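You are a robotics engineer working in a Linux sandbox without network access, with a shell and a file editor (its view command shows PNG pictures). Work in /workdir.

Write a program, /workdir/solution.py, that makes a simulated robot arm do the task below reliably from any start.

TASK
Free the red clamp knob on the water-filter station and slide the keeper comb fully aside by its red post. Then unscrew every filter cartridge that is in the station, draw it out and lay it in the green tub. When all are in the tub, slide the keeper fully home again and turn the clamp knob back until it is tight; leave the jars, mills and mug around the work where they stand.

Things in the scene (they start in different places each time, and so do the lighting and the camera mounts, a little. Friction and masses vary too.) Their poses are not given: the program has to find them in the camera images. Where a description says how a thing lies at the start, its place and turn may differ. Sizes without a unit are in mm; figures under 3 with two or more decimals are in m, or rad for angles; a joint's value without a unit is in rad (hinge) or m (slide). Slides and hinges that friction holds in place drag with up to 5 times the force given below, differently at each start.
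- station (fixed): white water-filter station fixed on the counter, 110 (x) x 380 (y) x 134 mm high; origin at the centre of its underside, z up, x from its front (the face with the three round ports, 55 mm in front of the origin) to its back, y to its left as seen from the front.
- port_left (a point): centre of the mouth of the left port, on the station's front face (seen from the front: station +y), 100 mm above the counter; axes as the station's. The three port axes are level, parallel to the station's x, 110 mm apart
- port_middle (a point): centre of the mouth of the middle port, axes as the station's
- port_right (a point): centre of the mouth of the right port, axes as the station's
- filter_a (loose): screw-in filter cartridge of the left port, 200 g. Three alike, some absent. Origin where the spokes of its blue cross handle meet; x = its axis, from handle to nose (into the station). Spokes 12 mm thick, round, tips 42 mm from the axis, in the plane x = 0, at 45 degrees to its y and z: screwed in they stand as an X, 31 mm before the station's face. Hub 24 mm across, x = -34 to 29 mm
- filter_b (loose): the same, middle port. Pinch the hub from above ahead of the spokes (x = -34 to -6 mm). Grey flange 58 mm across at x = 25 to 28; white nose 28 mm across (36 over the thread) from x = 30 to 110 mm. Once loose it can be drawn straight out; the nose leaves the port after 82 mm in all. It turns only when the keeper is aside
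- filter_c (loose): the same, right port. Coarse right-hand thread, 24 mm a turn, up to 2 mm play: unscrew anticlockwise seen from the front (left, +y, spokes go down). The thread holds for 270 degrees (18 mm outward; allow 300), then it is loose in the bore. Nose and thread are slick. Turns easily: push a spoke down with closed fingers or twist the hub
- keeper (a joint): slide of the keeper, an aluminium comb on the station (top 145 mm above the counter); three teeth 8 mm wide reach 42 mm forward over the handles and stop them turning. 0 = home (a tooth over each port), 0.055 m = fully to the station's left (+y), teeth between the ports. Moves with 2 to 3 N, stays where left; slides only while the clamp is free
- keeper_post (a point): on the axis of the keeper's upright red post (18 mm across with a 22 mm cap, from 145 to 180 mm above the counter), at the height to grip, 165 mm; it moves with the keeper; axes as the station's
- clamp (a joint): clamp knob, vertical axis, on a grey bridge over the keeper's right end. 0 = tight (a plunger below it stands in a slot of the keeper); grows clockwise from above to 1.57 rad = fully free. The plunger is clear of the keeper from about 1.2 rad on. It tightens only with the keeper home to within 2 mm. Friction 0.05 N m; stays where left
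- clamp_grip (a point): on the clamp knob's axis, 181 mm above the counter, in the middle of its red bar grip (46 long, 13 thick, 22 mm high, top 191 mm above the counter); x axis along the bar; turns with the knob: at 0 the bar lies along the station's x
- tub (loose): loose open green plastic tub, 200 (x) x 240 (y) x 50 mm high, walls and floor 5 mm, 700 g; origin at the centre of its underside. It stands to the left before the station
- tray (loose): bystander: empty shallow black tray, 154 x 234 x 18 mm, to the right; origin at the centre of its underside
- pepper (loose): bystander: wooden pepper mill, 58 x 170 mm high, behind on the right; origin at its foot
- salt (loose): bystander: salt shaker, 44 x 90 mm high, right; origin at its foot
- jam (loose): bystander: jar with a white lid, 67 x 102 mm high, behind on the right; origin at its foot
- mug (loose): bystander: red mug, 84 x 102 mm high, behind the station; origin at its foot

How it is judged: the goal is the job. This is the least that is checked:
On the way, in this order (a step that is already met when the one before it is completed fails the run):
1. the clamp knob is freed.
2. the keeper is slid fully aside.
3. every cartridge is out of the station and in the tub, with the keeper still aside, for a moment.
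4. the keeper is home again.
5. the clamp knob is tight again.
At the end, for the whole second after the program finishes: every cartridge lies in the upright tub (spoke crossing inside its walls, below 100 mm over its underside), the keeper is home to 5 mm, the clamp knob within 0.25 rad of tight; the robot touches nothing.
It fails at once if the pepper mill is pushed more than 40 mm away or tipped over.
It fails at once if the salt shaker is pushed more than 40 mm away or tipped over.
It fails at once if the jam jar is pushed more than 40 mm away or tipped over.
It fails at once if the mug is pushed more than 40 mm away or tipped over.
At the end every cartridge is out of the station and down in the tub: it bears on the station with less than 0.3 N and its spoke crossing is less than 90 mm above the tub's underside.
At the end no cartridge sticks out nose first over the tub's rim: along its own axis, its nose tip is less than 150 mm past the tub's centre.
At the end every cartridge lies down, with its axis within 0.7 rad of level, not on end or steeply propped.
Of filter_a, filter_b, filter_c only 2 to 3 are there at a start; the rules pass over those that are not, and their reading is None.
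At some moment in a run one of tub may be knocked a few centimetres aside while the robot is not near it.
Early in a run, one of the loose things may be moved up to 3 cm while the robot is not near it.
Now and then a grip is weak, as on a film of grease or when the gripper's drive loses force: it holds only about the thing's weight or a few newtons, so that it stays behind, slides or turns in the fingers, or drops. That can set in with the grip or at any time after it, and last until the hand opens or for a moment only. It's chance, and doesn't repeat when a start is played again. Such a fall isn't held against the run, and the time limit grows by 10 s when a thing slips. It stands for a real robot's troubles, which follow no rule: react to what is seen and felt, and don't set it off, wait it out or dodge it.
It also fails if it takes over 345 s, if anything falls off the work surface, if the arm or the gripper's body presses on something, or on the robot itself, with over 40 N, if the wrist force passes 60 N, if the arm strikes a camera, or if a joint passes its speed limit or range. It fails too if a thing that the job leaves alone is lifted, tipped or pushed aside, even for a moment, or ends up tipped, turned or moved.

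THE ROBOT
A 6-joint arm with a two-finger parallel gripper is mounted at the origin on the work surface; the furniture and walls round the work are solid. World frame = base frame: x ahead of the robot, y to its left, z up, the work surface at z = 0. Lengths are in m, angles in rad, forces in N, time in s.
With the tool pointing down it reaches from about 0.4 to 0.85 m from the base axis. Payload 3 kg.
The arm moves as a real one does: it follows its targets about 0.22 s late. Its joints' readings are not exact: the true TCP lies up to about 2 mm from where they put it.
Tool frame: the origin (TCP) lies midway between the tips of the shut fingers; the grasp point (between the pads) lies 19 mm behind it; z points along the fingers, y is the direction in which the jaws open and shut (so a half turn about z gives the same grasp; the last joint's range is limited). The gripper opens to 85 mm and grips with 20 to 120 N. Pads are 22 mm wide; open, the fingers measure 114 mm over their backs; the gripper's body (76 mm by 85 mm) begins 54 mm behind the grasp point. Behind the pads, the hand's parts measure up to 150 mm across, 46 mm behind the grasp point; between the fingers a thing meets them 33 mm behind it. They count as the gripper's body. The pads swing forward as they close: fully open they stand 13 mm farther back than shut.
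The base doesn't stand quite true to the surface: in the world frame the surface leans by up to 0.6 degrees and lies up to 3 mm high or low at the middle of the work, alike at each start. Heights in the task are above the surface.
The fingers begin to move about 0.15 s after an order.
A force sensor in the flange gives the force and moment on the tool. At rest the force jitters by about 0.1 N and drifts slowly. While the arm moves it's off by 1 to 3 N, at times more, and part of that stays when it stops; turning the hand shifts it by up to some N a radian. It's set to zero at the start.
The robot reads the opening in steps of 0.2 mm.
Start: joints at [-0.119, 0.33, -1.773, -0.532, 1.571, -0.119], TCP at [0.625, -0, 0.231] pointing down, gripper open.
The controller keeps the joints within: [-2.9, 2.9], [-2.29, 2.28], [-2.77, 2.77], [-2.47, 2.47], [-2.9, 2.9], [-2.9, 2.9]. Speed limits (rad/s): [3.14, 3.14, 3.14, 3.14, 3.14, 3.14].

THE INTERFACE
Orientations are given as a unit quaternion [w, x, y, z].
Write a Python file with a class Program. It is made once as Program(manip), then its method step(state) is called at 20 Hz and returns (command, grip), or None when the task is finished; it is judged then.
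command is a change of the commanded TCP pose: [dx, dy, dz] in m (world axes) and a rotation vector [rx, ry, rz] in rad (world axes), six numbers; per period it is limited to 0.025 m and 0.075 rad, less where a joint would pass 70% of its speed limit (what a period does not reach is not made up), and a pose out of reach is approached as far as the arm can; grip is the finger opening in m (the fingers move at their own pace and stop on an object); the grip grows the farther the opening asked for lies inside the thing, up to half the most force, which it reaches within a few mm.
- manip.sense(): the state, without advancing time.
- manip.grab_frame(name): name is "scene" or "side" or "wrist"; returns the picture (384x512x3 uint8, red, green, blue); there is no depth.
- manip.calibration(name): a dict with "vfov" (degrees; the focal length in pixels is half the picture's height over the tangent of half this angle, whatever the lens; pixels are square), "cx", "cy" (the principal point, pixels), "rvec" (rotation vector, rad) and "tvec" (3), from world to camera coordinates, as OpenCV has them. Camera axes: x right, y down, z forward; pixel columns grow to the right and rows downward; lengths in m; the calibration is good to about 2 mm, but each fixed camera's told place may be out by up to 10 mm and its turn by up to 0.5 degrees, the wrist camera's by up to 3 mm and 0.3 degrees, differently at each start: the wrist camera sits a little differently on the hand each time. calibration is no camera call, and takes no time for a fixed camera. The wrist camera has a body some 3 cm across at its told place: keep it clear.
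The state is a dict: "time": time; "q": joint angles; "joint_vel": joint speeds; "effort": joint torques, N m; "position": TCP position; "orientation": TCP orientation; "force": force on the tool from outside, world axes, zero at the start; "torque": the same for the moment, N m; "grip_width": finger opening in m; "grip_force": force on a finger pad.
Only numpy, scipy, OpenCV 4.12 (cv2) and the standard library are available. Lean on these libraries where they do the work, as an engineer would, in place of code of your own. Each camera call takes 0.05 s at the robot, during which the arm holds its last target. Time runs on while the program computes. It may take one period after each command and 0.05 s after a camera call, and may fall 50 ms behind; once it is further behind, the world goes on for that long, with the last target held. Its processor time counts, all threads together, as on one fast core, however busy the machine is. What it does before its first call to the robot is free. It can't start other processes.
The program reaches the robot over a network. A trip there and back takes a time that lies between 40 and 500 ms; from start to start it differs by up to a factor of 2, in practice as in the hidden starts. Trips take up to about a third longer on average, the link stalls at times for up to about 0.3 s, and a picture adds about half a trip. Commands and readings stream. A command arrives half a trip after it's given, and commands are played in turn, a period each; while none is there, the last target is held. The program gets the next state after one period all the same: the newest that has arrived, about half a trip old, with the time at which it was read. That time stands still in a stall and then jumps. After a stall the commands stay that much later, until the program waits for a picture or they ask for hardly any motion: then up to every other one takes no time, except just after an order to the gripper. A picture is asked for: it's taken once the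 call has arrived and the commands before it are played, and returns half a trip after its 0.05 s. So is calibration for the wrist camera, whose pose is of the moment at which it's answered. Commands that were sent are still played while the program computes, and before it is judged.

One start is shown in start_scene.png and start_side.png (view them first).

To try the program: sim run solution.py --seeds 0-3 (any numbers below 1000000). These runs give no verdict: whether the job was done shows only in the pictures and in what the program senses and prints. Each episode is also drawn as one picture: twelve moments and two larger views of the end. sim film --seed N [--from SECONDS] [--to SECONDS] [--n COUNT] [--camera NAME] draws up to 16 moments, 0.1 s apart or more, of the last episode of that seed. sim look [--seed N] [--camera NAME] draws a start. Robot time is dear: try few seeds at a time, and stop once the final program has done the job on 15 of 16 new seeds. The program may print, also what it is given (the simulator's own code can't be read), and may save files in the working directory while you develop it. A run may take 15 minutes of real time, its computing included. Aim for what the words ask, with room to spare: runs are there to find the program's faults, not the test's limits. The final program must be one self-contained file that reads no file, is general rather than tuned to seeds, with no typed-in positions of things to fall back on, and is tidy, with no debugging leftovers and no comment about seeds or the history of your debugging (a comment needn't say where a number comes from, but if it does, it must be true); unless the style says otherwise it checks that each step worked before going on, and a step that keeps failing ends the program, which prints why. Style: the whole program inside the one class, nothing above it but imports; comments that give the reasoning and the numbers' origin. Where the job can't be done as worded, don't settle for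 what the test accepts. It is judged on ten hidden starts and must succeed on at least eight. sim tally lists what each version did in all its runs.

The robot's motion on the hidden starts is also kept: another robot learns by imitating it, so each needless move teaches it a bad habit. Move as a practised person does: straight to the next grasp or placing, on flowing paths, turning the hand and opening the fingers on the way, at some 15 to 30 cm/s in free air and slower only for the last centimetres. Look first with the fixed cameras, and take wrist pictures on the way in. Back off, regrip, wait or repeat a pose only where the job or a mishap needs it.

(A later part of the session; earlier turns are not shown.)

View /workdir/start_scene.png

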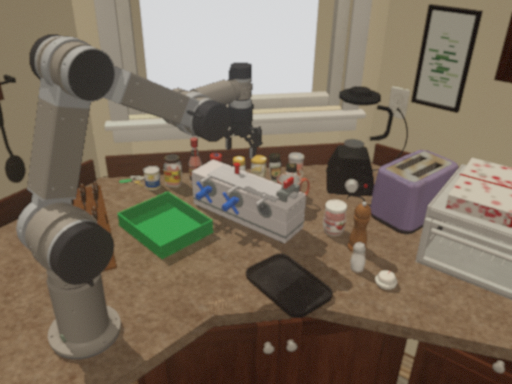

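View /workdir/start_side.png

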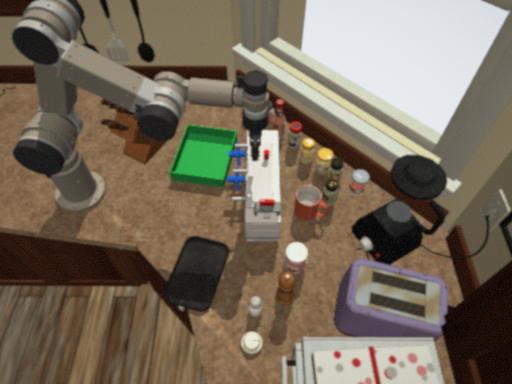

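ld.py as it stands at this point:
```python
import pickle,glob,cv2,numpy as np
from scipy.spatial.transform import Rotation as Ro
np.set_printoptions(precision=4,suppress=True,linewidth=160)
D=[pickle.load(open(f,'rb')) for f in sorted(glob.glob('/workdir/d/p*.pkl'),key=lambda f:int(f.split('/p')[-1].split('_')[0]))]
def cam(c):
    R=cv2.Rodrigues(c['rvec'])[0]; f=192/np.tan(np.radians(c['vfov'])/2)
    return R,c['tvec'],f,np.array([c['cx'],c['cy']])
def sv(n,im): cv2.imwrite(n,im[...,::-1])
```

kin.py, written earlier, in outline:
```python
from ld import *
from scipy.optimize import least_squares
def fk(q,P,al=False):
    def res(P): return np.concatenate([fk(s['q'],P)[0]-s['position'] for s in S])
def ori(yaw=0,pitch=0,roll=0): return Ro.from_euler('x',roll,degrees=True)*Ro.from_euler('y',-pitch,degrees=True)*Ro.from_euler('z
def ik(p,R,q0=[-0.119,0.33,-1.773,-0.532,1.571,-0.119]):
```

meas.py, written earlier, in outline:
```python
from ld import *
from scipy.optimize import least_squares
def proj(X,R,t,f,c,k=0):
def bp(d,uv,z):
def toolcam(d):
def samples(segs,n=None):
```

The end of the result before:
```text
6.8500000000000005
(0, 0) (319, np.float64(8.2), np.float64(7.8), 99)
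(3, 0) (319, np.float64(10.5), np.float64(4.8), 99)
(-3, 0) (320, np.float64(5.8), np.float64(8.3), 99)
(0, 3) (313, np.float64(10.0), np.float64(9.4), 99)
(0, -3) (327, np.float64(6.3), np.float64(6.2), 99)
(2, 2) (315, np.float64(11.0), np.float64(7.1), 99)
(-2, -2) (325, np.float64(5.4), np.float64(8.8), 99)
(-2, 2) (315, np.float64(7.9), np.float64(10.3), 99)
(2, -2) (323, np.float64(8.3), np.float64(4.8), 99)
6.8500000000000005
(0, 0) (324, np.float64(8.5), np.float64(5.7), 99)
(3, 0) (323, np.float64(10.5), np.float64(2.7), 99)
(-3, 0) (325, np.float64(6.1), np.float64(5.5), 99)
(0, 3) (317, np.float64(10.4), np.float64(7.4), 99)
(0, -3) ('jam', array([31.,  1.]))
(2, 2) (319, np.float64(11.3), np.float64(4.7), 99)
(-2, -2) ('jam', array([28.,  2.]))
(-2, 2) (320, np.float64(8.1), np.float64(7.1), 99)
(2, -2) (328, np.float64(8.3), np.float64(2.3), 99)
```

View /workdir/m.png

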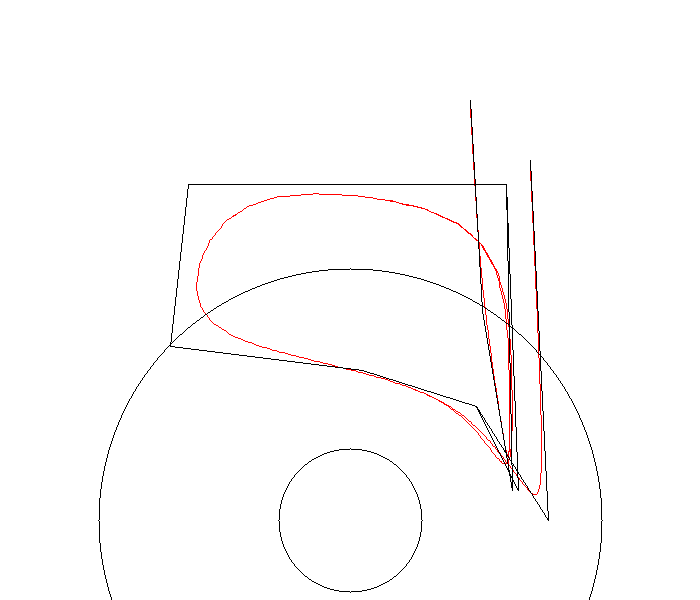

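```bash
cd /workdir; cat > solution.py <<'E'
import itertools
from collections import deque, namedtuple

import cv2
import numpy as np
from scipy.optimize import least_squares
from scipy.spatial.transform import Rotation


class Program:
    DT = 0.05
    FAST, TURN_RATE = 0.25, 1.3
    PORTS = {"left": 0.11, "middle": 0.0, "right": -0.11}
    AXIS_Z, SPOKES_X = 0.100, -0.086
    POST, KNOB = np.array([0.012, 0.050]), np.array([0.012, -0.150])
    TRAVEL = 0.055
    PINCH_X, PINCH_DEPTH = -0.021, 0.016
    View = namedtuple("View", "image R t f c")

    def __init__(self, manip):
        self.manip = manip
        self.grip = 0.085
        self.mount = np.zeros(6)
        self.shift = {"scene": np.zeros(2), "side": np.zeros(2)}
        self.shots = []
        window = np.hanning(9)[1:-1]
        self.window = window / window.sum()
        self.script = self.job()

    def step(self, state):
        self.state = state
        try:
            return next(self.script, None)
        except RuntimeError as reason:
            print("Stopped:", reason)
            return None

    # ------------------------------------------------------------------ motion

    @staticmethod
    def attitude(pose):
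        return Rotation.from_euler("ZY", pose[3:5]) * Rotation.from_quat([1, 0, 0, 0])

    def tick(self, count=1):
        for _ in range(count):
            self.trail.append(self.goal.copy())
            pose = self.window @ np.array(self.trail)
            turn = self.attitude(pose) * self.attitude(self.sent).inv()
            command = np.r_[pose[:3] - self.sent[:3], turn.as_rotvec()]
            self.sent = pose
            yield command, self.grip

    def go(self, pose, speed=FAST, until=None):
        start, way = self.goal, pose - self.goal
        seconds = max(np.linalg.norm(way[:3]) / speed, np.linalg.norm(way[3:]) / self.TURN_RATE)
        count = max(1, int(np.ceil(seconds / self.DT)))
        for i in range(count):
            self.goal = start + way * (i + 1) / count
            yield from self.tick()
            if until and until():
                return True
        return False

    def settle(self, within=0.001):
        for _ in range(16):
            if np.linalg.norm(self.state["position"] - self.goal[:3]) < within:
                break
            yield from self.tick()

    def pinch(self, opening):
        self.grip = opening
        widths = deque(maxlen=3)
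        for i in range(40):
            yield from self.tick()
            widths.append(self.state["grip_width"])
            if i >= 7 and np.ptp(widths) < 0.0005:
                break
        return self.state["grip_width"]

    def release(self, opening):
        held = self.state["grip_width"]
        self.grip = opening
        for _ in range(20):
            yield from self.tick()
            if self.state["grip_width"] > held + 0.002:
                break

    def at(self, x, y, z, turn=0.0):
        return np.r_[self.place(self.station, [x, y, z]), self.station[3] + turn, 0.0]

    # ------------------------------------------------------------------ cameras

    @staticmethod
    def place(station, points):
        turn = cv2.Rodrigues(np.r_[station[4:6], 0.0])[0] @ cv2.Rodrigues(np.r_[0, 0, station[3]])[0]
        return np.asarray(points) @ turn.T + station[:3]

    @staticmethod
    def project(view, points):
        p = points @ view.R.T + view.t
        return p[..., :2] / p[..., 2:] * view.f + view.c

    @staticmethod
    def rays(view, pixels):
        d = np.c_[(pixels - view.c) / view.f, np.ones(len(pixels))] @ view.R
        return -view.R.T @ view.t, d / np.linalg.norm(d, axis=1, keepdims=True)

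    @staticmethod
    def sample(image, pixels, outside=0.0):
        p = np.atleast_2d(pixels.astype(np.float32)) if pixels.ndim > 2 else pixels.astype(np.float32)[None]
        values = cv2.remap(image, p[..., 0], p[..., 1], cv2.INTER_LINEAR, borderValue=outside)
        return values.reshape(pixels.shape[:-1])

    @staticmethod
    def colour(view, name):
        r, g, b = cv2.split(cv2.GaussianBlur(view.image.astype(np.float32), (0, 0), 0.6))
        grey = np.minimum(np.minimum(r, g), b) > 0.74 * np.maximum(np.maximum(r, g), b) - 4
        masks = {"red": r > 2 * np.maximum(g, b) + 10,
                 "green": g > 1.3 * np.maximum(r, b) + 5,
                 "blue": (b > 1.5 * r + 8) & (b > 1.2 * g),
                 "counter": (r > g) & (g > b) & ~grey,
                 "white": grey & (g > 70)}
        return masks[name].astype(np.uint8)

    def told_view(self, name, image):
        told = self.manip.calibration(name)
        focal = 0.5 * image.shape[0] / np.tan(np.radians(told["vfov"]) / 2)
        return self.View(image, cv2.Rodrigues(np.array(told["rvec"], float))[0], np.array(told["tvec"]),
                         focal, np.array([told["cx"], told["cy"]]))

    def fixed_view(self, name):
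        view = self.told_view(name, self.manip.grab_frame(name))
        return view._replace(c=view.c + self.shift[name])

    def shoot(self):
        image = self.manip.grab_frame("wrist")
        state = self.manip.sense()
        return image, Rotation.from_quat(state["orientation"], scalar_first=True).as_matrix(), state["position"]

    def wrist_view(self, shot, mount=None):
        image, hand, position = shot
        mount = self.mount if mount is None else mount
        R = self.lens.R @ cv2.Rodrigues(-mount[3:])[0] @ hand.T
        centre = hand @ (mount[:3] - self.lens.R.T @ self.lens.t) + position
        return self.lens._replace(image=image, R=R, t=-R @ centre)

    # ------------------------------------------------------------------ finding the station

    @staticmethod
    def along(segments, count):
        points = np.concatenate([np.linspace(a, b, count) for a, b in segments])
        ahead = np.repeat([np.subtract(b, a) for a, b in segments], count, axis=0)
        return np.stack([points, points + 0.01 * ahead]) / 1000

    def hand_edges(self):
        right = [((10.9, 44.2, -48), (10.9, 44.2, -23)), ((10.9, 49.3, -32), (10.9, 49.3, -48)),
                 ((3, 42.7, -13.6), (-5, 42.7, -13.6)), ((13.8, 13, -76.7), (13.8, 8, -76.7))]
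        left = [(np.multiply(b, (1, -1, 1)), np.multiply(a, (1, -1, 1))) for a, b in right]
        return self.along(right + left, 8)

    def top_edges(self):
        x, y, z = 54.5, 189.5, 133.2
        return self.along([((x, 183, z), (x, 40, z)), ((x, 30, z), (x, -115, z)),
                           ((48, -y, z), (-48, -y, z)), ((-x, -184, z), (-x, -152, z)),
                           ((-x, 135, z), (-x, 184, z)), ((-48, y, z), (48, y, z))], 16)

    def normals(self, view, edges):
        pixels, ahead = self.project(view, edges)
        normal = (ahead - pixels) @ [[0, 1], [-1, 0]]
        return pixels, normal / np.linalg.norm(normal, axis=1, keepdims=True)

    def find_edges(self, view, grey, edges, reach, contrast):
        pixels, normal = self.normals(view, edges)
        steps = np.arange(-reach, reach + 0.1, 0.25)
        profile = self.sample(grey, pixels[:, None] + steps[:, None] * normal[:, None], np.nan)
        rise = np.nan_to_num(profile[:, 6:] - profile[:, :-6])
        found = (rise.max(1) > contrast) & np.isfinite(profile).all(1)
        return pixels + steps[3:-3][rise.argmax(1), None] * normal, normal * found[:, None]

    def landmarks(self):
        red = [np.r_[self.POST, 0.17], np.r_[self.KNOB, 0.182]]
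        return {"red": np.array(red),
                "blue": np.array([[self.SPOKES_X - 0.01, y, self.AXIS_Z] for y in self.PORTS.values()])}

    def guess_station(self, views):
        cell, origin = 0.005, np.array([0.2, -0.6])
        grid = origin + cell * np.dstack(np.meshgrid(np.arange(170), np.arange(240)))
        layers = []
        for name, points in self.landmarks().items():
            plane = np.dstack([grid, np.full(grid.shape[:2], points[:, 2].mean())])
            seen = [cv2.GaussianBlur(self.sample(self.colour(v, name).astype(np.float32), self.project(v, plane)),
                                     (0, 0), 2) for v in views]
            layer = np.sqrt(np.minimum(seen, 0.25)).sum(0)
            layers += [(layer, p) for p in points]
        best = []
        for yaw in np.radians(np.arange(-45, 46, 2)):
            turn = Rotation.from_euler("z", yaw)
            score = sum(cv2.warpAffine(layer, np.c_[np.eye(2), -turn.apply(p)[:2] / cell], layer.shape[::-1])
                        for layer, p in layers)
            best.append((score.max(), *grid.reshape(-1, 2)[score.argmax()], 0, yaw, 0, 0))
        return np.array(max(best)[1:])

    def guess_mount(self, image):
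        grey = cv2.GaussianBlur(np.log(image.mean(2, dtype=np.float32) + 15), (0, 0), 0.7)
        edges = self.hand_edges()
        offsets = np.array(list(itertools.product(np.arange(-8, 9) * 0.0005, repeat=3)))
        pixels, normal = self.project(self.lens, edges[0] - offsets[:, None]), self.normals(self.lens, edges)[1]
        rise = self.sample(grey, pixels + normal) - self.sample(grey, pixels - normal)
        return np.r_[offsets[np.clip(rise, 0, 0.4).sum(1).argmax()], 0, 0, 0]

    def fit_station(self, reaches):
        hand, top = self.hand_edges(), self.top_edges()
        greys = [cv2.GaussianBlur(s[0].min(2).astype(np.float32), (0, 0), 0.7) for s in self.shots]
        fingers = cv2.GaussianBlur(self.lens.image.mean(2, dtype=np.float32), (0, 0), 0.7)
        in_hand = (None, np.eye(3), np.zeros(3))
        spread = np.array([1, 1, 0.003, 1, 0.006, 0.006, 0.002, 0.002, 0.002, 0.002, 0.002, 0.002])
        x = np.r_[self.station, self.mount]
        for reach in reaches:
            seen = [self.find_edges(self.wrist_view(s, x[6:]), g, self.place(x, top), reach, 15)
                    for s, g in zip(self.shots, greys)]
            seen.append(self.find_edges(self.wrist_view(in_hand, x[6:]), fingers, hand, 3, 4))

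            def misfit(x):
                points = self.place(x, top[0])
                pixels = [self.project(self.wrist_view(s, x[6:]), points) for s in self.shots]
                pixels.append(self.project(self.wrist_view(in_hand, x[6:]), hand[0]))
                return np.concatenate([((p - q) * n).sum(1) for p, (q, n) in zip(pixels, seen)] + [x / spread])

            fit = least_squares(misfit, x, loss="soft_l1", f_scale=0.7, x_scale=0.001, ftol=1e-3)
            x = fit.x
        self.station, self.mount = x[:6], x[6:]
        found = np.concatenate([n.any(1) for _, n in seen[:-1]])
        return np.mean(found & (np.abs(fit.fun[:len(found)]) < 1.2))

    def align(self, view):
        shifts = np.array(list(itertools.product(np.arange(-10, 10.1, 0.5), repeat=2)))
        score = 0
        for name, points in self.landmarks().items():
            blurred = cv2.GaussianBlur(self.colour(view, name).astype(np.float32), (0, 0), 2.5)
            pixels = self.project(view, self.place(self.station, points))
            score = score + self.sample(blurred, pixels + shifts[:, None]).sum(1)
        return shifts[score.argmax()]

    # ------------------------------------------------------------------ finding the tub and the cartridges

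    @staticmethod
    def outline(mask):
        contours = cv2.findContours(mask, cv2.RETR_LIST, cv2.CHAIN_APPROX_NONE)[0]
        pixels = np.concatenate([c[:, 0] for c in contours if len(c) > 12] + [np.zeros((0, 2), int)])
        return pixels[((pixels > 1) & (pixels < np.array(mask.shape[::-1]) - 2)).all(1)]

    def fit_tub(self, views, guesses):
        box = np.array(list(itertools.product((-0.1, 0.1), (-0.12, 0.12), (0, 0.05))))
        seen = []
        for view in views:
            green = cv2.morphologyEx(self.colour(view, "green"), cv2.MORPH_OPEN, np.ones((3, 3)))
            counter = cv2.dilate(cv2.erode(self.colour(view, "counter"), np.ones((3, 3))), np.ones((9, 9)))
            pixels = self.outline(green)
            pixels = pixels[counter[pixels[:, 1], pixels[:, 0]] > 0]
            seen.append(pixels[::1 + len(pixels) // 150])
        if sum(map(len, seen)) < 40:
            return None

        def misfit(x, guess):
            corners = self.place(np.r_[x[:2], self.station[2], x[2], 0, 0], box)
            errors = [(x - guess) / (0.05, 0.05, 0.5)]
            for view, pixels in zip(views, seen):
                hull = self.project(view, corners)
                hull = hull[cv2.convexHull(hull.astype(np.float32), returnPoints=False)[:, 0]]
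                normal = (np.roll(hull, -1, 0) - hull) @ [[0, -1], [1, 0]]
                normal /= np.linalg.norm(normal, axis=1, keepdims=True)
                errors.append((pixels @ normal.T - (hull * normal).sum(1)).max(1) + 0.5)
            return np.concatenate(errors)

        fits = []
        for guess in guesses:
            fit = least_squares(misfit, guess, args=(guess,), loss="soft_l1", x_scale=(1, 1, 8), ftol=1e-2)
            fits.append(least_squares(misfit, fit.x, args=(guess,), loss="cauchy", x_scale=(1, 1, 8), ftol=1e-2))
        fit = min(fits, key=lambda f: f.cost)
        if np.mean(np.abs(fit.fun) < 2) < 0.6:
            return None
        return np.r_[fit.x[:2], (fit.x[2] + np.pi / 2) % np.pi - np.pi / 2]

    def find_tub(self, views):
        middles = []
        for view in views:
            count, _, stats, centres = cv2.connectedComponentsWithStats(self.colour(view, "green"))
            if count > 1:
                biggest = 1 + stats[1:, cv2.CC_STAT_AREA].argmax()
                origin, (ray,) = self.rays(view, centres[[biggest]])
                middles.append((stats[biggest, cv2.CC_STAT_AREA], *(origin + ray * (0.025 - origin[2]) / ray[2])[:2]))
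        if not middles:
            return None
        return self.fit_tub(views, [np.r_[max(middles)[1:], yaw] for yaw in np.radians([-60, 0, 60])])

    @staticmethod
    def on_cartridge(pose, points):
        return np.asarray(points) @ Rotation.from_euler("ZYX", pose[3:]).as_matrix().T + pose[:3]

    def fit_cartridge(self, view, guesses, spread):
        rods = np.array([[[-27, 0, 0], [18, 0, 0]], [[0, -36, 0], [0, 36, 0]], [[0, 0, -36], [0, 0, 36]]]) / 1000
        radii = np.array([0.012, 0.006, 0.006])
        core = np.concatenate([np.linspace(a, b, 6) for a, b in rods] + [np.linspace((0.04, 0, 0), (0.096, 0, 0), 6)])
        thickness = np.repeat(np.r_[radii, 0.014], 6) - 0.001
        background = cv2.morphologyEx(self.colour(view, "counter") | self.colour(view, "green"),
                                      cv2.MORPH_OPEN, np.ones((3, 3)))
        room = cv2.distanceTransform(1 - background, cv2.DIST_L2, 3) - cv2.distanceTransform(background, cv2.DIST_L2, 3)
        origin, rays = self.rays(view, self.outline(self.colour(view, "blue")))
        centre = np.mean(guesses, axis=0)[:3] - origin
        rays = rays[np.linalg.norm(np.cross(rays, centre), axis=1) < 0.05 + np.max(spread[:3])]
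        if len(rays) < 40:
            return None
        rays = rays[::1 + len(rays) // 150]
        pixel = np.linalg.norm(centre) / view.f

        def misfit(x, guess):
            ends = self.on_cartridge(x, rods) - origin
            across = ends[:, :, None] - (ends @ rays.T)[..., None] * rays
            start, way = across[:, 0], across[:, 1] - across[:, 0]
            share = np.clip(-(start * way).sum(2) / ((way * way).sum(2) + 1e-12), 0, 1)
            gap = (np.linalg.norm(start + share[..., None] * way, axis=2) - radii[:, None]).min(0)
            free = self.sample(room, self.project(view, self.on_cartridge(x, core)), 99.0) * pixel
            return np.r_[(gap + pixel / 2) / 0.001, np.maximum(thickness - free, 0) / 0.0005, (x - guess) / spread]

        scale = (1, 1, 1, 25, 25, 25)
        fits = [least_squares(lambda d: misfit(g + d - 1, g), np.ones(6), loss="soft_l1", x_scale=scale,
                              diff_step=3e-4, ftol=3e-3, max_nfev=25) for g in guesses]
        fit, guess = min(zip(fits, guesses), key=lambda pair: pair[0].cost)
        if np.mean(np.abs(fit.fun[:len(rays)]) < 2) < 0.5:
            return None
        return guess + fit.x - 1

    def blueness(self, view, y):
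        points = [(self.SPOKES_X + x, y + dy, self.AXIS_Z + dz) for x, dy, dz in
                  [(-0.028, 0, 0), (-0.016, 0, 0)] + list(itertools.product([0], (-0.02, -0.008, 0.008, 0.02), (-0.02, 0.02)))]
        blue = cv2.dilate(self.colour(view, "blue"), np.ones((3, 3))).astype(np.float32)
        return self.sample(blue, self.project(view, self.place(self.station, points))).mean()

    def survey(self):
        fixed = {name: self.fixed_view(name) for name in self.shift}
        shot = image, hand, position = self.shoot()
        told = self.told_view("wrist", image)
        self.lens = told._replace(R=told.R @ hand, t=told.R @ position + told.t)
        self.mount = self.guess_mount(image)
        self.station = self.guess_station([*fixed.values(), told])
        self.shots.append(shot)
        self.quality = self.fit_station((24, 10, 3))
        self.shift = {name: self.align(view) for name, view in fixed.items()}
        views = [view._replace(c=view.c + self.shift[name]) for name, view in fixed.items()]
        self.tub = self.find_tub(views)
        self.blues = {name: [self.blueness(v, y) for v in views + [self.wrist_view(shot)]] for name, y in self.PORTS.items()}
        return [name for name, b in self.blues.items() if np.median(b) > 0.2]

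    # ------------------------------------------------------------------ the job

    def turn_knob(self, start, end):
        self.grip = 0.032
        yield from self.go(self.at(*self.KNOB, 0.215, -start))
        yield from self.go(self.at(*self.KNOB, 0.205, -start), 0.05)
        yield from self.go(self.at(*self.KNOB, 0.175, -start), 0.1)
        yield from self.settle(0.002)
        yield from self.pinch(0.010)
        yield from self.go(self.at(*self.KNOB, 0.175, -end))
        yield from self.tick(12)
        yield from self.release(0.036)
        yield from self.go(self.at(*self.KNOB, 0.22, -end), 0.15)

    def slide_keeper(self, start, end):
        x, y = self.POST
        self.grip = 0.04
        yield from self.go(self.at(x, y + start, 0.21))
        yield from self.go(self.at(x, y + start, 0.2), 0.05)
        yield from self.go(self.at(x, y + start, 0.154), 0.12)
        yield from self.settle(0.002)
        yield from self.pinch(0.015)
        way = np.sign(end - start)
        yield from self.go(self.at(x, y + end - 0.006 * way, 0.154), 0.08)
        yield from self.go(self.at(x, y + end + 0.001 * way, 0.154), 0.02)
        yield from self.tick(12)
        yield from self.release(0.04)
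        yield from self.go(self.at(x, y + end, 0.215), 0.2)

    def unscrew(self, y):
        self.grip = 0.0

        def to(turned, dy, dz, speed):
            x = self.SPOKES_X - 0.024 * min(turned, 270) / 360 - 0.002
            return self.go(self.at(x, y + dy / 1000, self.AXIS_Z + dz / 1000), speed)

        yield from to(0, 20, 100, self.FAST)
        yield from to(0, 22, 40, 0.15)
        yield from to(45, 28, 6, 0.08)
        yield from self.tick(2)
        for turned in (45, 135, 225):
            last = turned == 225
            yield from to(turned, 26, 56, 0.16)
            yield from to(turned, -27, 56, 0.16)
            yield from to(turned, -30, 29, 0.13)
            yield from to(turned + 30, 2, 25, 0.11)
            yield from to(turned + 60, 23, 19, 0.09)
            yield from to(turned + 90, *((35, 2) if last else (29, 6)), 0.07)
            yield from self.tick(2)
        yield from to(315, 32, 45, 0.16)

    def job(self):
        self.sent = np.r_[self.state["position"], 0.0, 0.0]
        self.goal = self.sent.copy()
        self.trail = deque([self.goal] * len(self.window), maxlen=len(self.window))
        ports = self.survey()
        yield from self.turn_knob(0, 1.57)
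        yield from self.slide_keeper(0, self.TRAVEL)
        for slot, name in zip((0.06, -0.01, -0.068), ports[:1]):
            y = self.PORTS[name]
            yield from self.unscrew(y)
            self.grip = 0.045
            x = self.SPOKES_X - 0.019
            yield from self.go(self.at(x + self.PINCH_X, y, 0.15), 0.15)
            yield from self.settle(0.002)
            guess = np.r_[self.at(x, y, self.AXIS_Z)[:4], 0, 0]
            pose = self.fit_cartridge(self.wrist_view(self.shoot()), [guess], np.array([.01, .002, .002, .03, .03, .5]))
            print(pose - guess)
            grasp = np.r_[self.on_cartridge(pose, [self.PINCH_X, 0, 0]) - (0, 0, self.PINCH_DEPTH), self.station[3], 0]
            yield from self.go(grasp, 0.12)
            yield from self.settle(0.002)
            yield from self.pinch(0.01)
            out = np.r_[-np.cos(grasp[3]), -np.sin(grasp[3]), 0, 0, 0]
            yield from self.go(grasp + 0.008 * out, 0.02)
            yield from self.go(grasp + 0.085 * out, 0.12)
            tub = np.r_[self.tub[:2], self.station[2], self.tub[2], 0, 0]
            yield from self.go(grasp + 0.095 * out + (0, 0, 0.06, 0, 0))
            yield from self.go(np.r_[self.place(tub, [-0.059, slot, 0.15]), self.tub[2], 0])
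            yield from self.settle(0.004)
            view = self.wrist_view(self.shoot())
            print(self.tub, self.fit_tub([view], [self.tub]))
            yield from self.go(np.r_[self.place(tub, [-0.059, slot, 0.06]), self.tub[2], 0.15], 0.2)
            yield from self.go(np.r_[self.place(tub, [-0.059, slot, 0.036]), self.tub[2], 0.15], 0.06)
            yield from self.settle(0.002)
            yield from self.release(0.045)
            yield from self.go(np.r_[self.place(tub, [-0.059, slot, 0.15]), self.tub[2], 0], 0.2)
            yield from self.settle(0.004)
            self.shoot()
E
cat > off.py <<'E'
from ld import *
import time
from solution import Program
class M:
    def __init__(s,d): s.d=d
    def grab_frame(s,n): return s.d[n]
    def calibration(s,n): return s.d[n+'_c']
    def sense(s): return s.d['st']
def tubdraw(p,v,tub):
    im=v.image.copy()
    for z in (0,.05):
        c=p.project(v,p.place(np.r_[tub[:2],0,tub[2],0,0],[(-.1,-.12,z),(.1,-.12,z),(.1,.12,z),(-.1,.12,z)]))
        cv2.polylines(im,[(c*16).astype(np.int32)],1,(255,0,255),1,cv2.LINE_AA,4)
    return im
if __name__=='__main__':
  ims=[]
  for d in D:
    p=Program(M(d)); t=time.time(); gs=p.guess_station; p.guess_station=lambda v:(print(' guess',g:=gs(v)),g)[1]
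    ports=p.survey(); print(round(time.time()-t,2),ports,p.quality,p.station*1000,p.mount*1000,p.shift,p.tub); print(np.array(list(p.blues.values())).ravel())
    w=p.wrist_view(p.shots[0]); t=time.time(); print(' wrist tub',p.fit_tub([w],[p.tub]),time.time()-t)
    ims.append(tubdraw(p,w,p.tub))
  sv('m.png',np.vstack([np.hstack(ims[:4]),np.hstack(ims[4:])]))
E
OMP_NUM_THREADS=1 python3 off.py
```

View /workdir/m.png

```text
 guess [0.67   0.025  0.     0.1222 0.     0.    ]
0.21 ['left', 'middle', 'right'] 0.90625 [665.503   27.7777   0.7118  73.8058  -0.6119   1.2161] [ 1.0134  2.0543  0.156  -1.0261  0.1477  0.3069] {'scene': array([ 1. , -1.5]), 'side': array([2., 2.])} [0.4521 0.1926 0.0474]
[0.9959 0.9    0.9    0.9533 0.9    0.7437 1.     0.9469 0.7188]
 wrist tub [0.4524 0.1893 0.0489] 0.009266376495361328
 guess [ 0.67   -0.005   0.     -0.0873  0.      0.    ]
0.19 ['left', 'right'] 0.8645833333333334 [ 669.5481   -3.5232    1.1933 -143.8926   -2.1767   -0.5233] [ 1.4835 -0.9682  0.4886 -1.7909  0.0048  1.0387] {'scene': array([ 2., -1.]), 'side': array([-1.,  0.])} [ 0.4097  0.174  -0.2027]
[0.9796 0.95   0.8    0.     0.     0.     0.91   0.9    0.9   ]
 wrist tub [ 0.4097  0.168  -0.1925] 0.00966501235961914
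 guess [ 0.66   -0.01    0.      0.0524  0.      0.    ]
0.18 ['left', 'middle', 'right'] 0.90625 [653.5366  -6.051    1.5659   8.1096  -1.4072  -3.5744] [-0.2466 -0.0036  0.8616 -0.5666 -0.2702  0.4802] {'scene': array([-0.5,  0.5]), 'side': array([3.5, 1.5])} [ 0.3996  0.1587 -0.4632]
[0.9788 0.8429 0.8    0.9678 0.8925 0.7    0.9959 0.9312 0.725 ]
 wrist tub [ 0.4006  0.159  -0.4492] 0.008333444595336914
 guess [ 0.665   0.005   0.     -0.0524  0.      0.    ]
0.2 ['middle', 'right'] 0.8333333333333334 [ 658.2058   -1.9384    0.6701 -125.5878   -5.1711    1.6322] [ 2.2887 -0.1122 -0.7086  1.3057 -0.05   -0.1666] {'scene': array([-2., -1.]), 'side': array([ 3., -2.])} [ 0.4806  0.2122 -0.0272]
[0.     0.     0.     0.9234 0.9    0.9    0.9528 0.9    0.8015]
 wrist tub [ 0.4801  0.2082 -0.0272] 0.00928354263305664
 guess [ 0.675   0.01    0.     -0.0524  0.      0.    ]
0.18 ['middle', 'right'] 0.90625 [ 678.327    11.9532    0.7792 -124.9835   -2.5067    0.5767] [-0.5923  0.0315 -2.4883 -0.8375 -0.2598  0.5662] {'scene': array([-2. ,  0.5]), 'side': array([-0.5,  1. ])} [0.4122 0.3967 0.2121]
[0.     0.     0.     0.95   0.8727 0.8    0.9666 0.9719 0.9   ]
 wrist tub [0.4146 0.3891 0.2162] 0.007883071899414062
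 guess [ 0.675   0.01    0.     -0.0175  0.      0.    ]
0.18 ['left', 'middle', 'right'] 0.90625 [666.7684   0.9082   1.2985 -46.935   -2.401   -2.452 ] [-0.1014 -0.7929  1.7367 -0.6796 -0.1695  0.7353] {'scene': array([-1. , -3.5]), 'side': array([ 3.5, -1.5])} [ 0.429   0.1613 -0.1329]
[0.9121 0.9281 0.8875 0.9332 0.9    0.702  0.9848 0.9281 0.9279]
 wrist tub [ 0.4307  0.1592 -0.1354] 0.007934331893920898
 guess [0.675  0.03   0.     0.0175 0.     0.    ]
0.18 ['middle', 'right'] 0.8958333333333334 [674.6129  30.8568   0.6833 -74.1947  -2.2705   0.322 ] [-1.9242 -0.503  -1.4724  0.072  -0.3218  0.1206] {'scene': array([-0.5,  0. ]), 'side': array([-1. , -0.5])} [ 0.4692  0.1567 -0.3049]
[0.     0.     0.     0.9438 0.8875 0.7156 0.9873 0.9    0.9   ]
 wrist tub [ 0.4699  0.1543 -0.3073] 0.008188962936401367
 guess [ 0.665   0.045   0.     -0.0524  0.      0.    ]
0.18 ['left', 'middle', 'right'] 0.8958333333333334 [668.3762  36.9258   0.6506 -85.1041  -3.3071   2.0093] [-0.172   0.9564  0.4065 -0.3029  0.2477  0.1207] {'scene': array([1., 0.]), 'side': array([-0.5, -1. ])} [0.421  0.3881 0.5027]
[0.8965 0.7063 0.9    0.7594 0.8125 0.7281 0.844  0.9    0.8125]
 wrist tub [0.4227 0.3816 0.5011] 0.008304119110107422
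```

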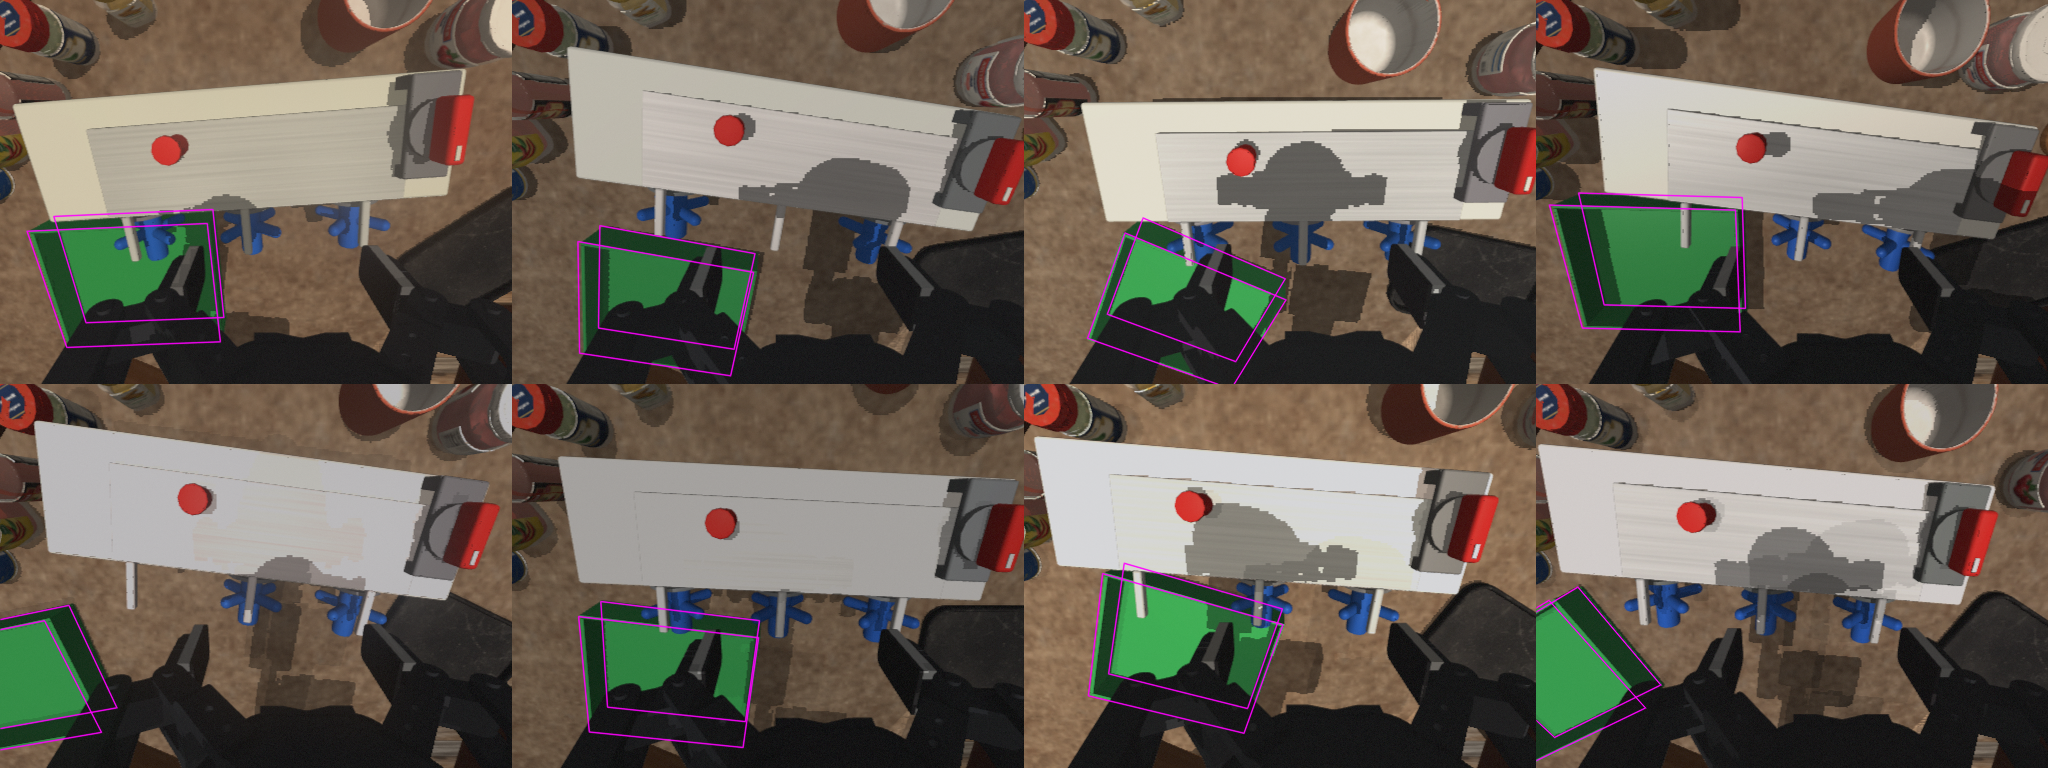

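```bash
cd /workdir; python3 -c "
from kin import *
for p,yaw in (([.33,.10,.036],-25),([.32,.13,.036],-25),([.34,.23,.036],0),([.34,.45,.036],25),([.33,.10,.15],-25),([.45,.0,.085],0)):
  for pitch in (0,-10,-20):
    R=Ro.from_euler('ZY',[yaw,-pitch],degrees=True)*Ro.from_quat([1,0,0,0])
    q,e=ik(p,R); print(p,pitch,q,round(e,4),fk(q,P,1)[2][2],fk(q,P,1)[2][1])
sv('m.png',np.hstack([cv2.resize(D[4]['scene'][150:384,0:200],None,fx=4,fy=4,interpolation=cv2.INTER_CUBIC),cv2.resize(D[4]['side'][0:234,0:250],None,fx=4,fy=4,interpolation=cv2.INTER_CUBIC)]))
"
```

View /workdir/m.png

```text
[0.33, 0.1, 0.036] 0 [ 0.0774  0.7179 -2.861  -2.0081  1.5708  0.5137] 0.0 [0.1044 0.0081 0.2629] [0.2374 0.0184 0.5481]
[0.33, 0.1, 0.036] -10 [ 0.0249  0.3885 -2.7486 -1.4096  1.6482  0.4552] 0.0 [0.1385 0.0035 0.2956] [0.137  0.0034 0.6104]
[0.33, 0.1, 0.036] -20 [-0.0175  0.2598 -2.6052 -0.9732  1.7103  0.3962] 0.0 [ 0.1789 -0.0031  0.3224] [ 0.093  -0.0016  0.6253]
[0.32, 0.13, 0.036] 0 [ 0.1694  0.7154 -2.859  -2.0037  1.5708  0.6057] 0.0 [0.1038 0.0178 0.2629] [0.234  0.04   0.5487]
[0.32, 0.13, 0.036] -10 [ 0.1084  0.4001 -2.7557 -1.4354  1.6609  0.538 ] 0.0 [0.1357 0.0148 0.294 ] [0.1401 0.0153 0.6088]
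[0.32, 0.13, 0.036] -20 [ 0.0585  0.2662 -2.6211 -1.0064  1.734   0.4693] 0.0 [0.1741 0.0102 0.32  ] [0.095  0.0056 0.6247]
[0.34, 0.23, 0.036] 0 [ 0.413   0.5895 -2.6458 -1.6646  1.5708  0.413 ] 0.0 [0.1573 0.0689 0.2629] [0.1843 0.0808 0.5763]
[0.34, 0.23, 0.036] -10 [ 0.3769  0.4205 -2.5269 -1.2141  1.6348  0.3717] 0.0 [0.1938 0.0767 0.297 ] [0.1374 0.0544 0.6059]
[0.34, 0.23, 0.036] -20 [ 0.3472  0.3618 -2.3772 -0.8384  1.6874  0.3277] 0.0 [0.2364 0.0855 0.3243] [0.1205 0.0436 0.614 ]
[0.34, 0.45, 0.036] 0 [ 0.7918  0.6656 -2.1406 -1.2354  1.5708  0.3555] 0.0 [0.2298 0.2328 0.2629] [0.157  0.159  0.5602]
[0.34, 0.45, 0.036] -10 [ 0.7688  0.6165 -2.0052 -0.8857  1.6275  0.3277] 0.0 [0.2628 0.2542 0.2976] [0.1504 0.1455 0.5708]
[0.34, 0.45, 0.036] -20 [ 0.749   0.6235 -1.8349 -0.5543  1.6762  0.2949] 0.0 [0.3003 0.2792 0.3251] [0.1548 0.1439 0.5693]
[0.33, 0.1, 0.15] 0 [ 0.0774 -0.2416 -2.7299 -0.9176  1.5708  0.5137] 0.0 [0.1044 0.0081 0.3769] [-0.0863 -0.0067  0.6269]
[0.33, 0.1, 0.15] -10 [ 0.0249 -0.2518 -2.5803 -0.6011  1.6482  0.4552] 0.0 [0.1385 0.0035 0.4096] [-0.0901 -0.0022  0.626 ]
[0.33, 0.1, 0.15] -20 [-0.0175 -0.1908 -2.4273 -0.3446  1.7103  0.3962] 0.0 [ 0.1789 -0.0031  0.4364] [-0.0686  0.0012  0.6308]
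[0.45, 0.0, 0.085] 0 [-0.1656  0.3556 -2.5098 -1.2946  1.5708 -0.1656] 0.0 [ 0.2089 -0.0349  0.3119] [ 0.1243 -0.0208  0.6148]
[0.45, 0.0, 0.085] -10 [-0.1522  0.2838 -2.3471 -0.8876  1.5445 -0.1499] 0.0 [ 0.2522 -0.0387  0.3483] [ 0.1002 -0.0154  0.6229]
[0.45, 0.0, 0.085] -20 [-0.1411  0.2973 -2.1637 -0.5443  1.5227 -0.1327] 0.0 [ 0.3011 -0.0428  0.3769] [ 0.105  -0.0149  0.6215]
```

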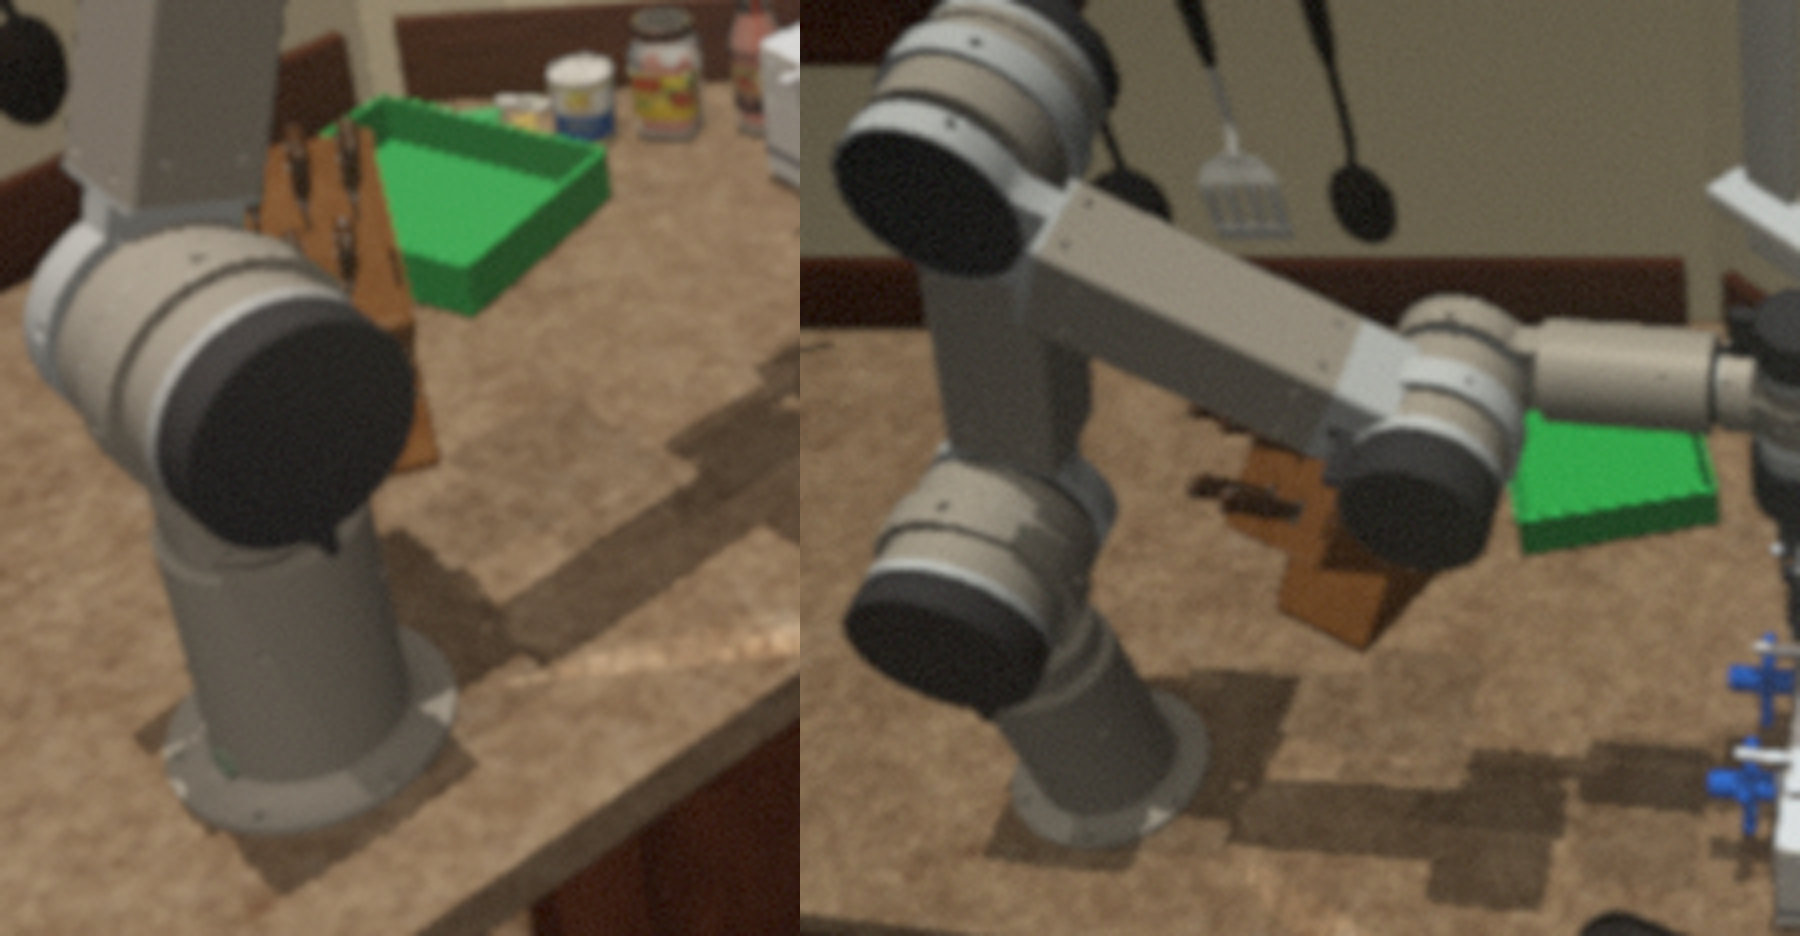

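```bash
cd /workdir; python3 -c "
from meas import *
def tri(d,a,b):
    r=least_squares(lambda P:np.r_[proj(P[None],*cam(d['scene_c']))[0]-a,proj(P[None],*cam(d['side_c']))[0]-b],[.2,.2,.1]);return r.x,r.fun.round(1)
print(tri(D[4],(109.5,265.5),(141,162.5)))
print(tri(D[4],(87,181),(98,103)),tri(D[4],(86,205),(98,122)))
sv('m.png',np.hstack([cv2.resize(PK[i]['side'][60:200,60:200],None,fx=5,fy=5,interpolation=cv2.INTER_CUBIC) for i in (2,3)]))
R,t,f,c=cam(D[4]['scene_c']);o=-R.T@t;r=R.T@np.r_[(np.array([93,182.5])-c)/f,1]
for z in (.18,.21,.24): print(o+r*(z-o[2])/r[2])
"
cat > harness.py <<'E'

import pickle as _pk, os as _os, time as _tm
_Base=Program
class _M:
    def __init__(s,m,o): s.m=m;s.o=o;s.pics=[]
    def sense(s): return s.m.sense()
    def calibration(s,n): return s.m.calibration(n)
    def grab_frame(s,n):
        im=s.m.grab_frame(n); s.pics.append((n,im,s.m.sense(),s.m.calibration(n) if n!='wrist' else None)); return im
class Program(_Base):
    def __init__(s,m):
        super().__init__(_M(m,s)); s._log=[]
    def _where(s):
        g=s.script;L=[]
        while g is not None and getattr(g,'gi_frame',None) is not None:
            L.append(g.gi_frame.f_code.co_name); g=g.gi_yieldfrom
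        return '/'.join(x for x in L[1:] if x not in('tick',))
    def _save(s):
        v={k:getattr(s,k,None) for k in('station','mount','tub','shift')}; v['lens']=tuple(s.lens)
        name='/workdir/d/r_%d_%d.pkl'%(round(s.station[0]*1000),round(s.station[1]*1000)); print(name)
        _pk.dump((s._log,s.manip.pics,v),open(name,'wb'))
    def step(s,st):
        try: r=super().step(st)
        except Exception: s._save(); raise
        s._log.append((st,s.sent.copy(),s.grip,s._where()))
        if r is None: s._save()
        return r
E
cat > mk.sh <<'E'
cat solution.py harness.py $1 > dev.py
E
sed -i 's/np.minimum(seen, 0.25)/np.minimum(seen, 0.6)/' solution.py; python3 off.py | grep -A1 guess | cut -c1-110
```

View /workdir/m.png

```text
(array([0.1998, 0.1318, 0.0036]), array([ 0.5,  0.4, -0.2, -0.8]))
(array([0.1518, 0.094 , 0.3292]), array([-1.9, -2.2,  0.8,  3.5])) (array([0.1325, 0.0838, 0.2683]), array([-0.4, -0.4,  0.2,  0.7]))
[0.3003 0.288  0.18  ]
[0.2704 0.243  0.21  ]
[0.2405 0.198  0.24  ]
 guess [0.665  0.025  0.     0.0873 0.     0.    ]
0.19 ['left', 'middle', 'right'] 0.90625 [665.5855  27.7961   0.7987  73.849   -0.5339   0.7039] [ 1.0466  2.0
--
 guess [ 0.67   -0.005   0.     -0.1571  0.      0.    ]
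0.17 ['left', 'right'] 0.8645833333333334 [ 669.5726   -3.4698    1.2229 -143.7235   -1.9692   -0.5811] [ 1.47
--
 guess [ 0.655  -0.005   0.      0.0175  0.      0.    ]
0.18 ['left', 'middle', 'right'] 0.90625 [653.5843  -6.0622   1.5676   8.0586  -1.4478  -3.8741] [-0.2352  0.0
--
 guess [ 0.66    0.005   0.     -0.1222  0.      0.    ]
0.19 ['middle', 'right'] 0.8333333333333334 [ 653.9169    1.1534   -2.529  -126.6214    1.6344   35.5439] [ 2.
--
 guess [ 0.675   0.015   0.     -0.1222  0.      0.    ]
0.18 ['middle', 'right'] 0.90625 [ 678.3471   11.8913    0.8401 -124.9208   -2.5812    0.4998] [-0.5819  0.033
--
 guess [ 0.67    0.01    0.     -0.0524  0.      0.    ]
0.18 ['left', 'middle', 'right'] 0.8541666666666666 [666.3577   1.5269   0.5836 -47.2031  -1.3861   0.9159] [-
--
 guess [ 0.675   0.035   0.     -0.0524  0.      0.    ]
0.18 ['middle', 'right'] 0.8958333333333334 [674.6279  30.9192   0.6751 -74.2111  -2.3786   0.4626] [-1.9261 -
--
 guess [ 0.665   0.04    0.     -0.0524  0.      0.    ]
0.17 ['left', 'middle', 'right'] 0.8958333333333334 [668.3488  36.9192   0.637  -85.1222  -2.8081   2.1696] [-
```

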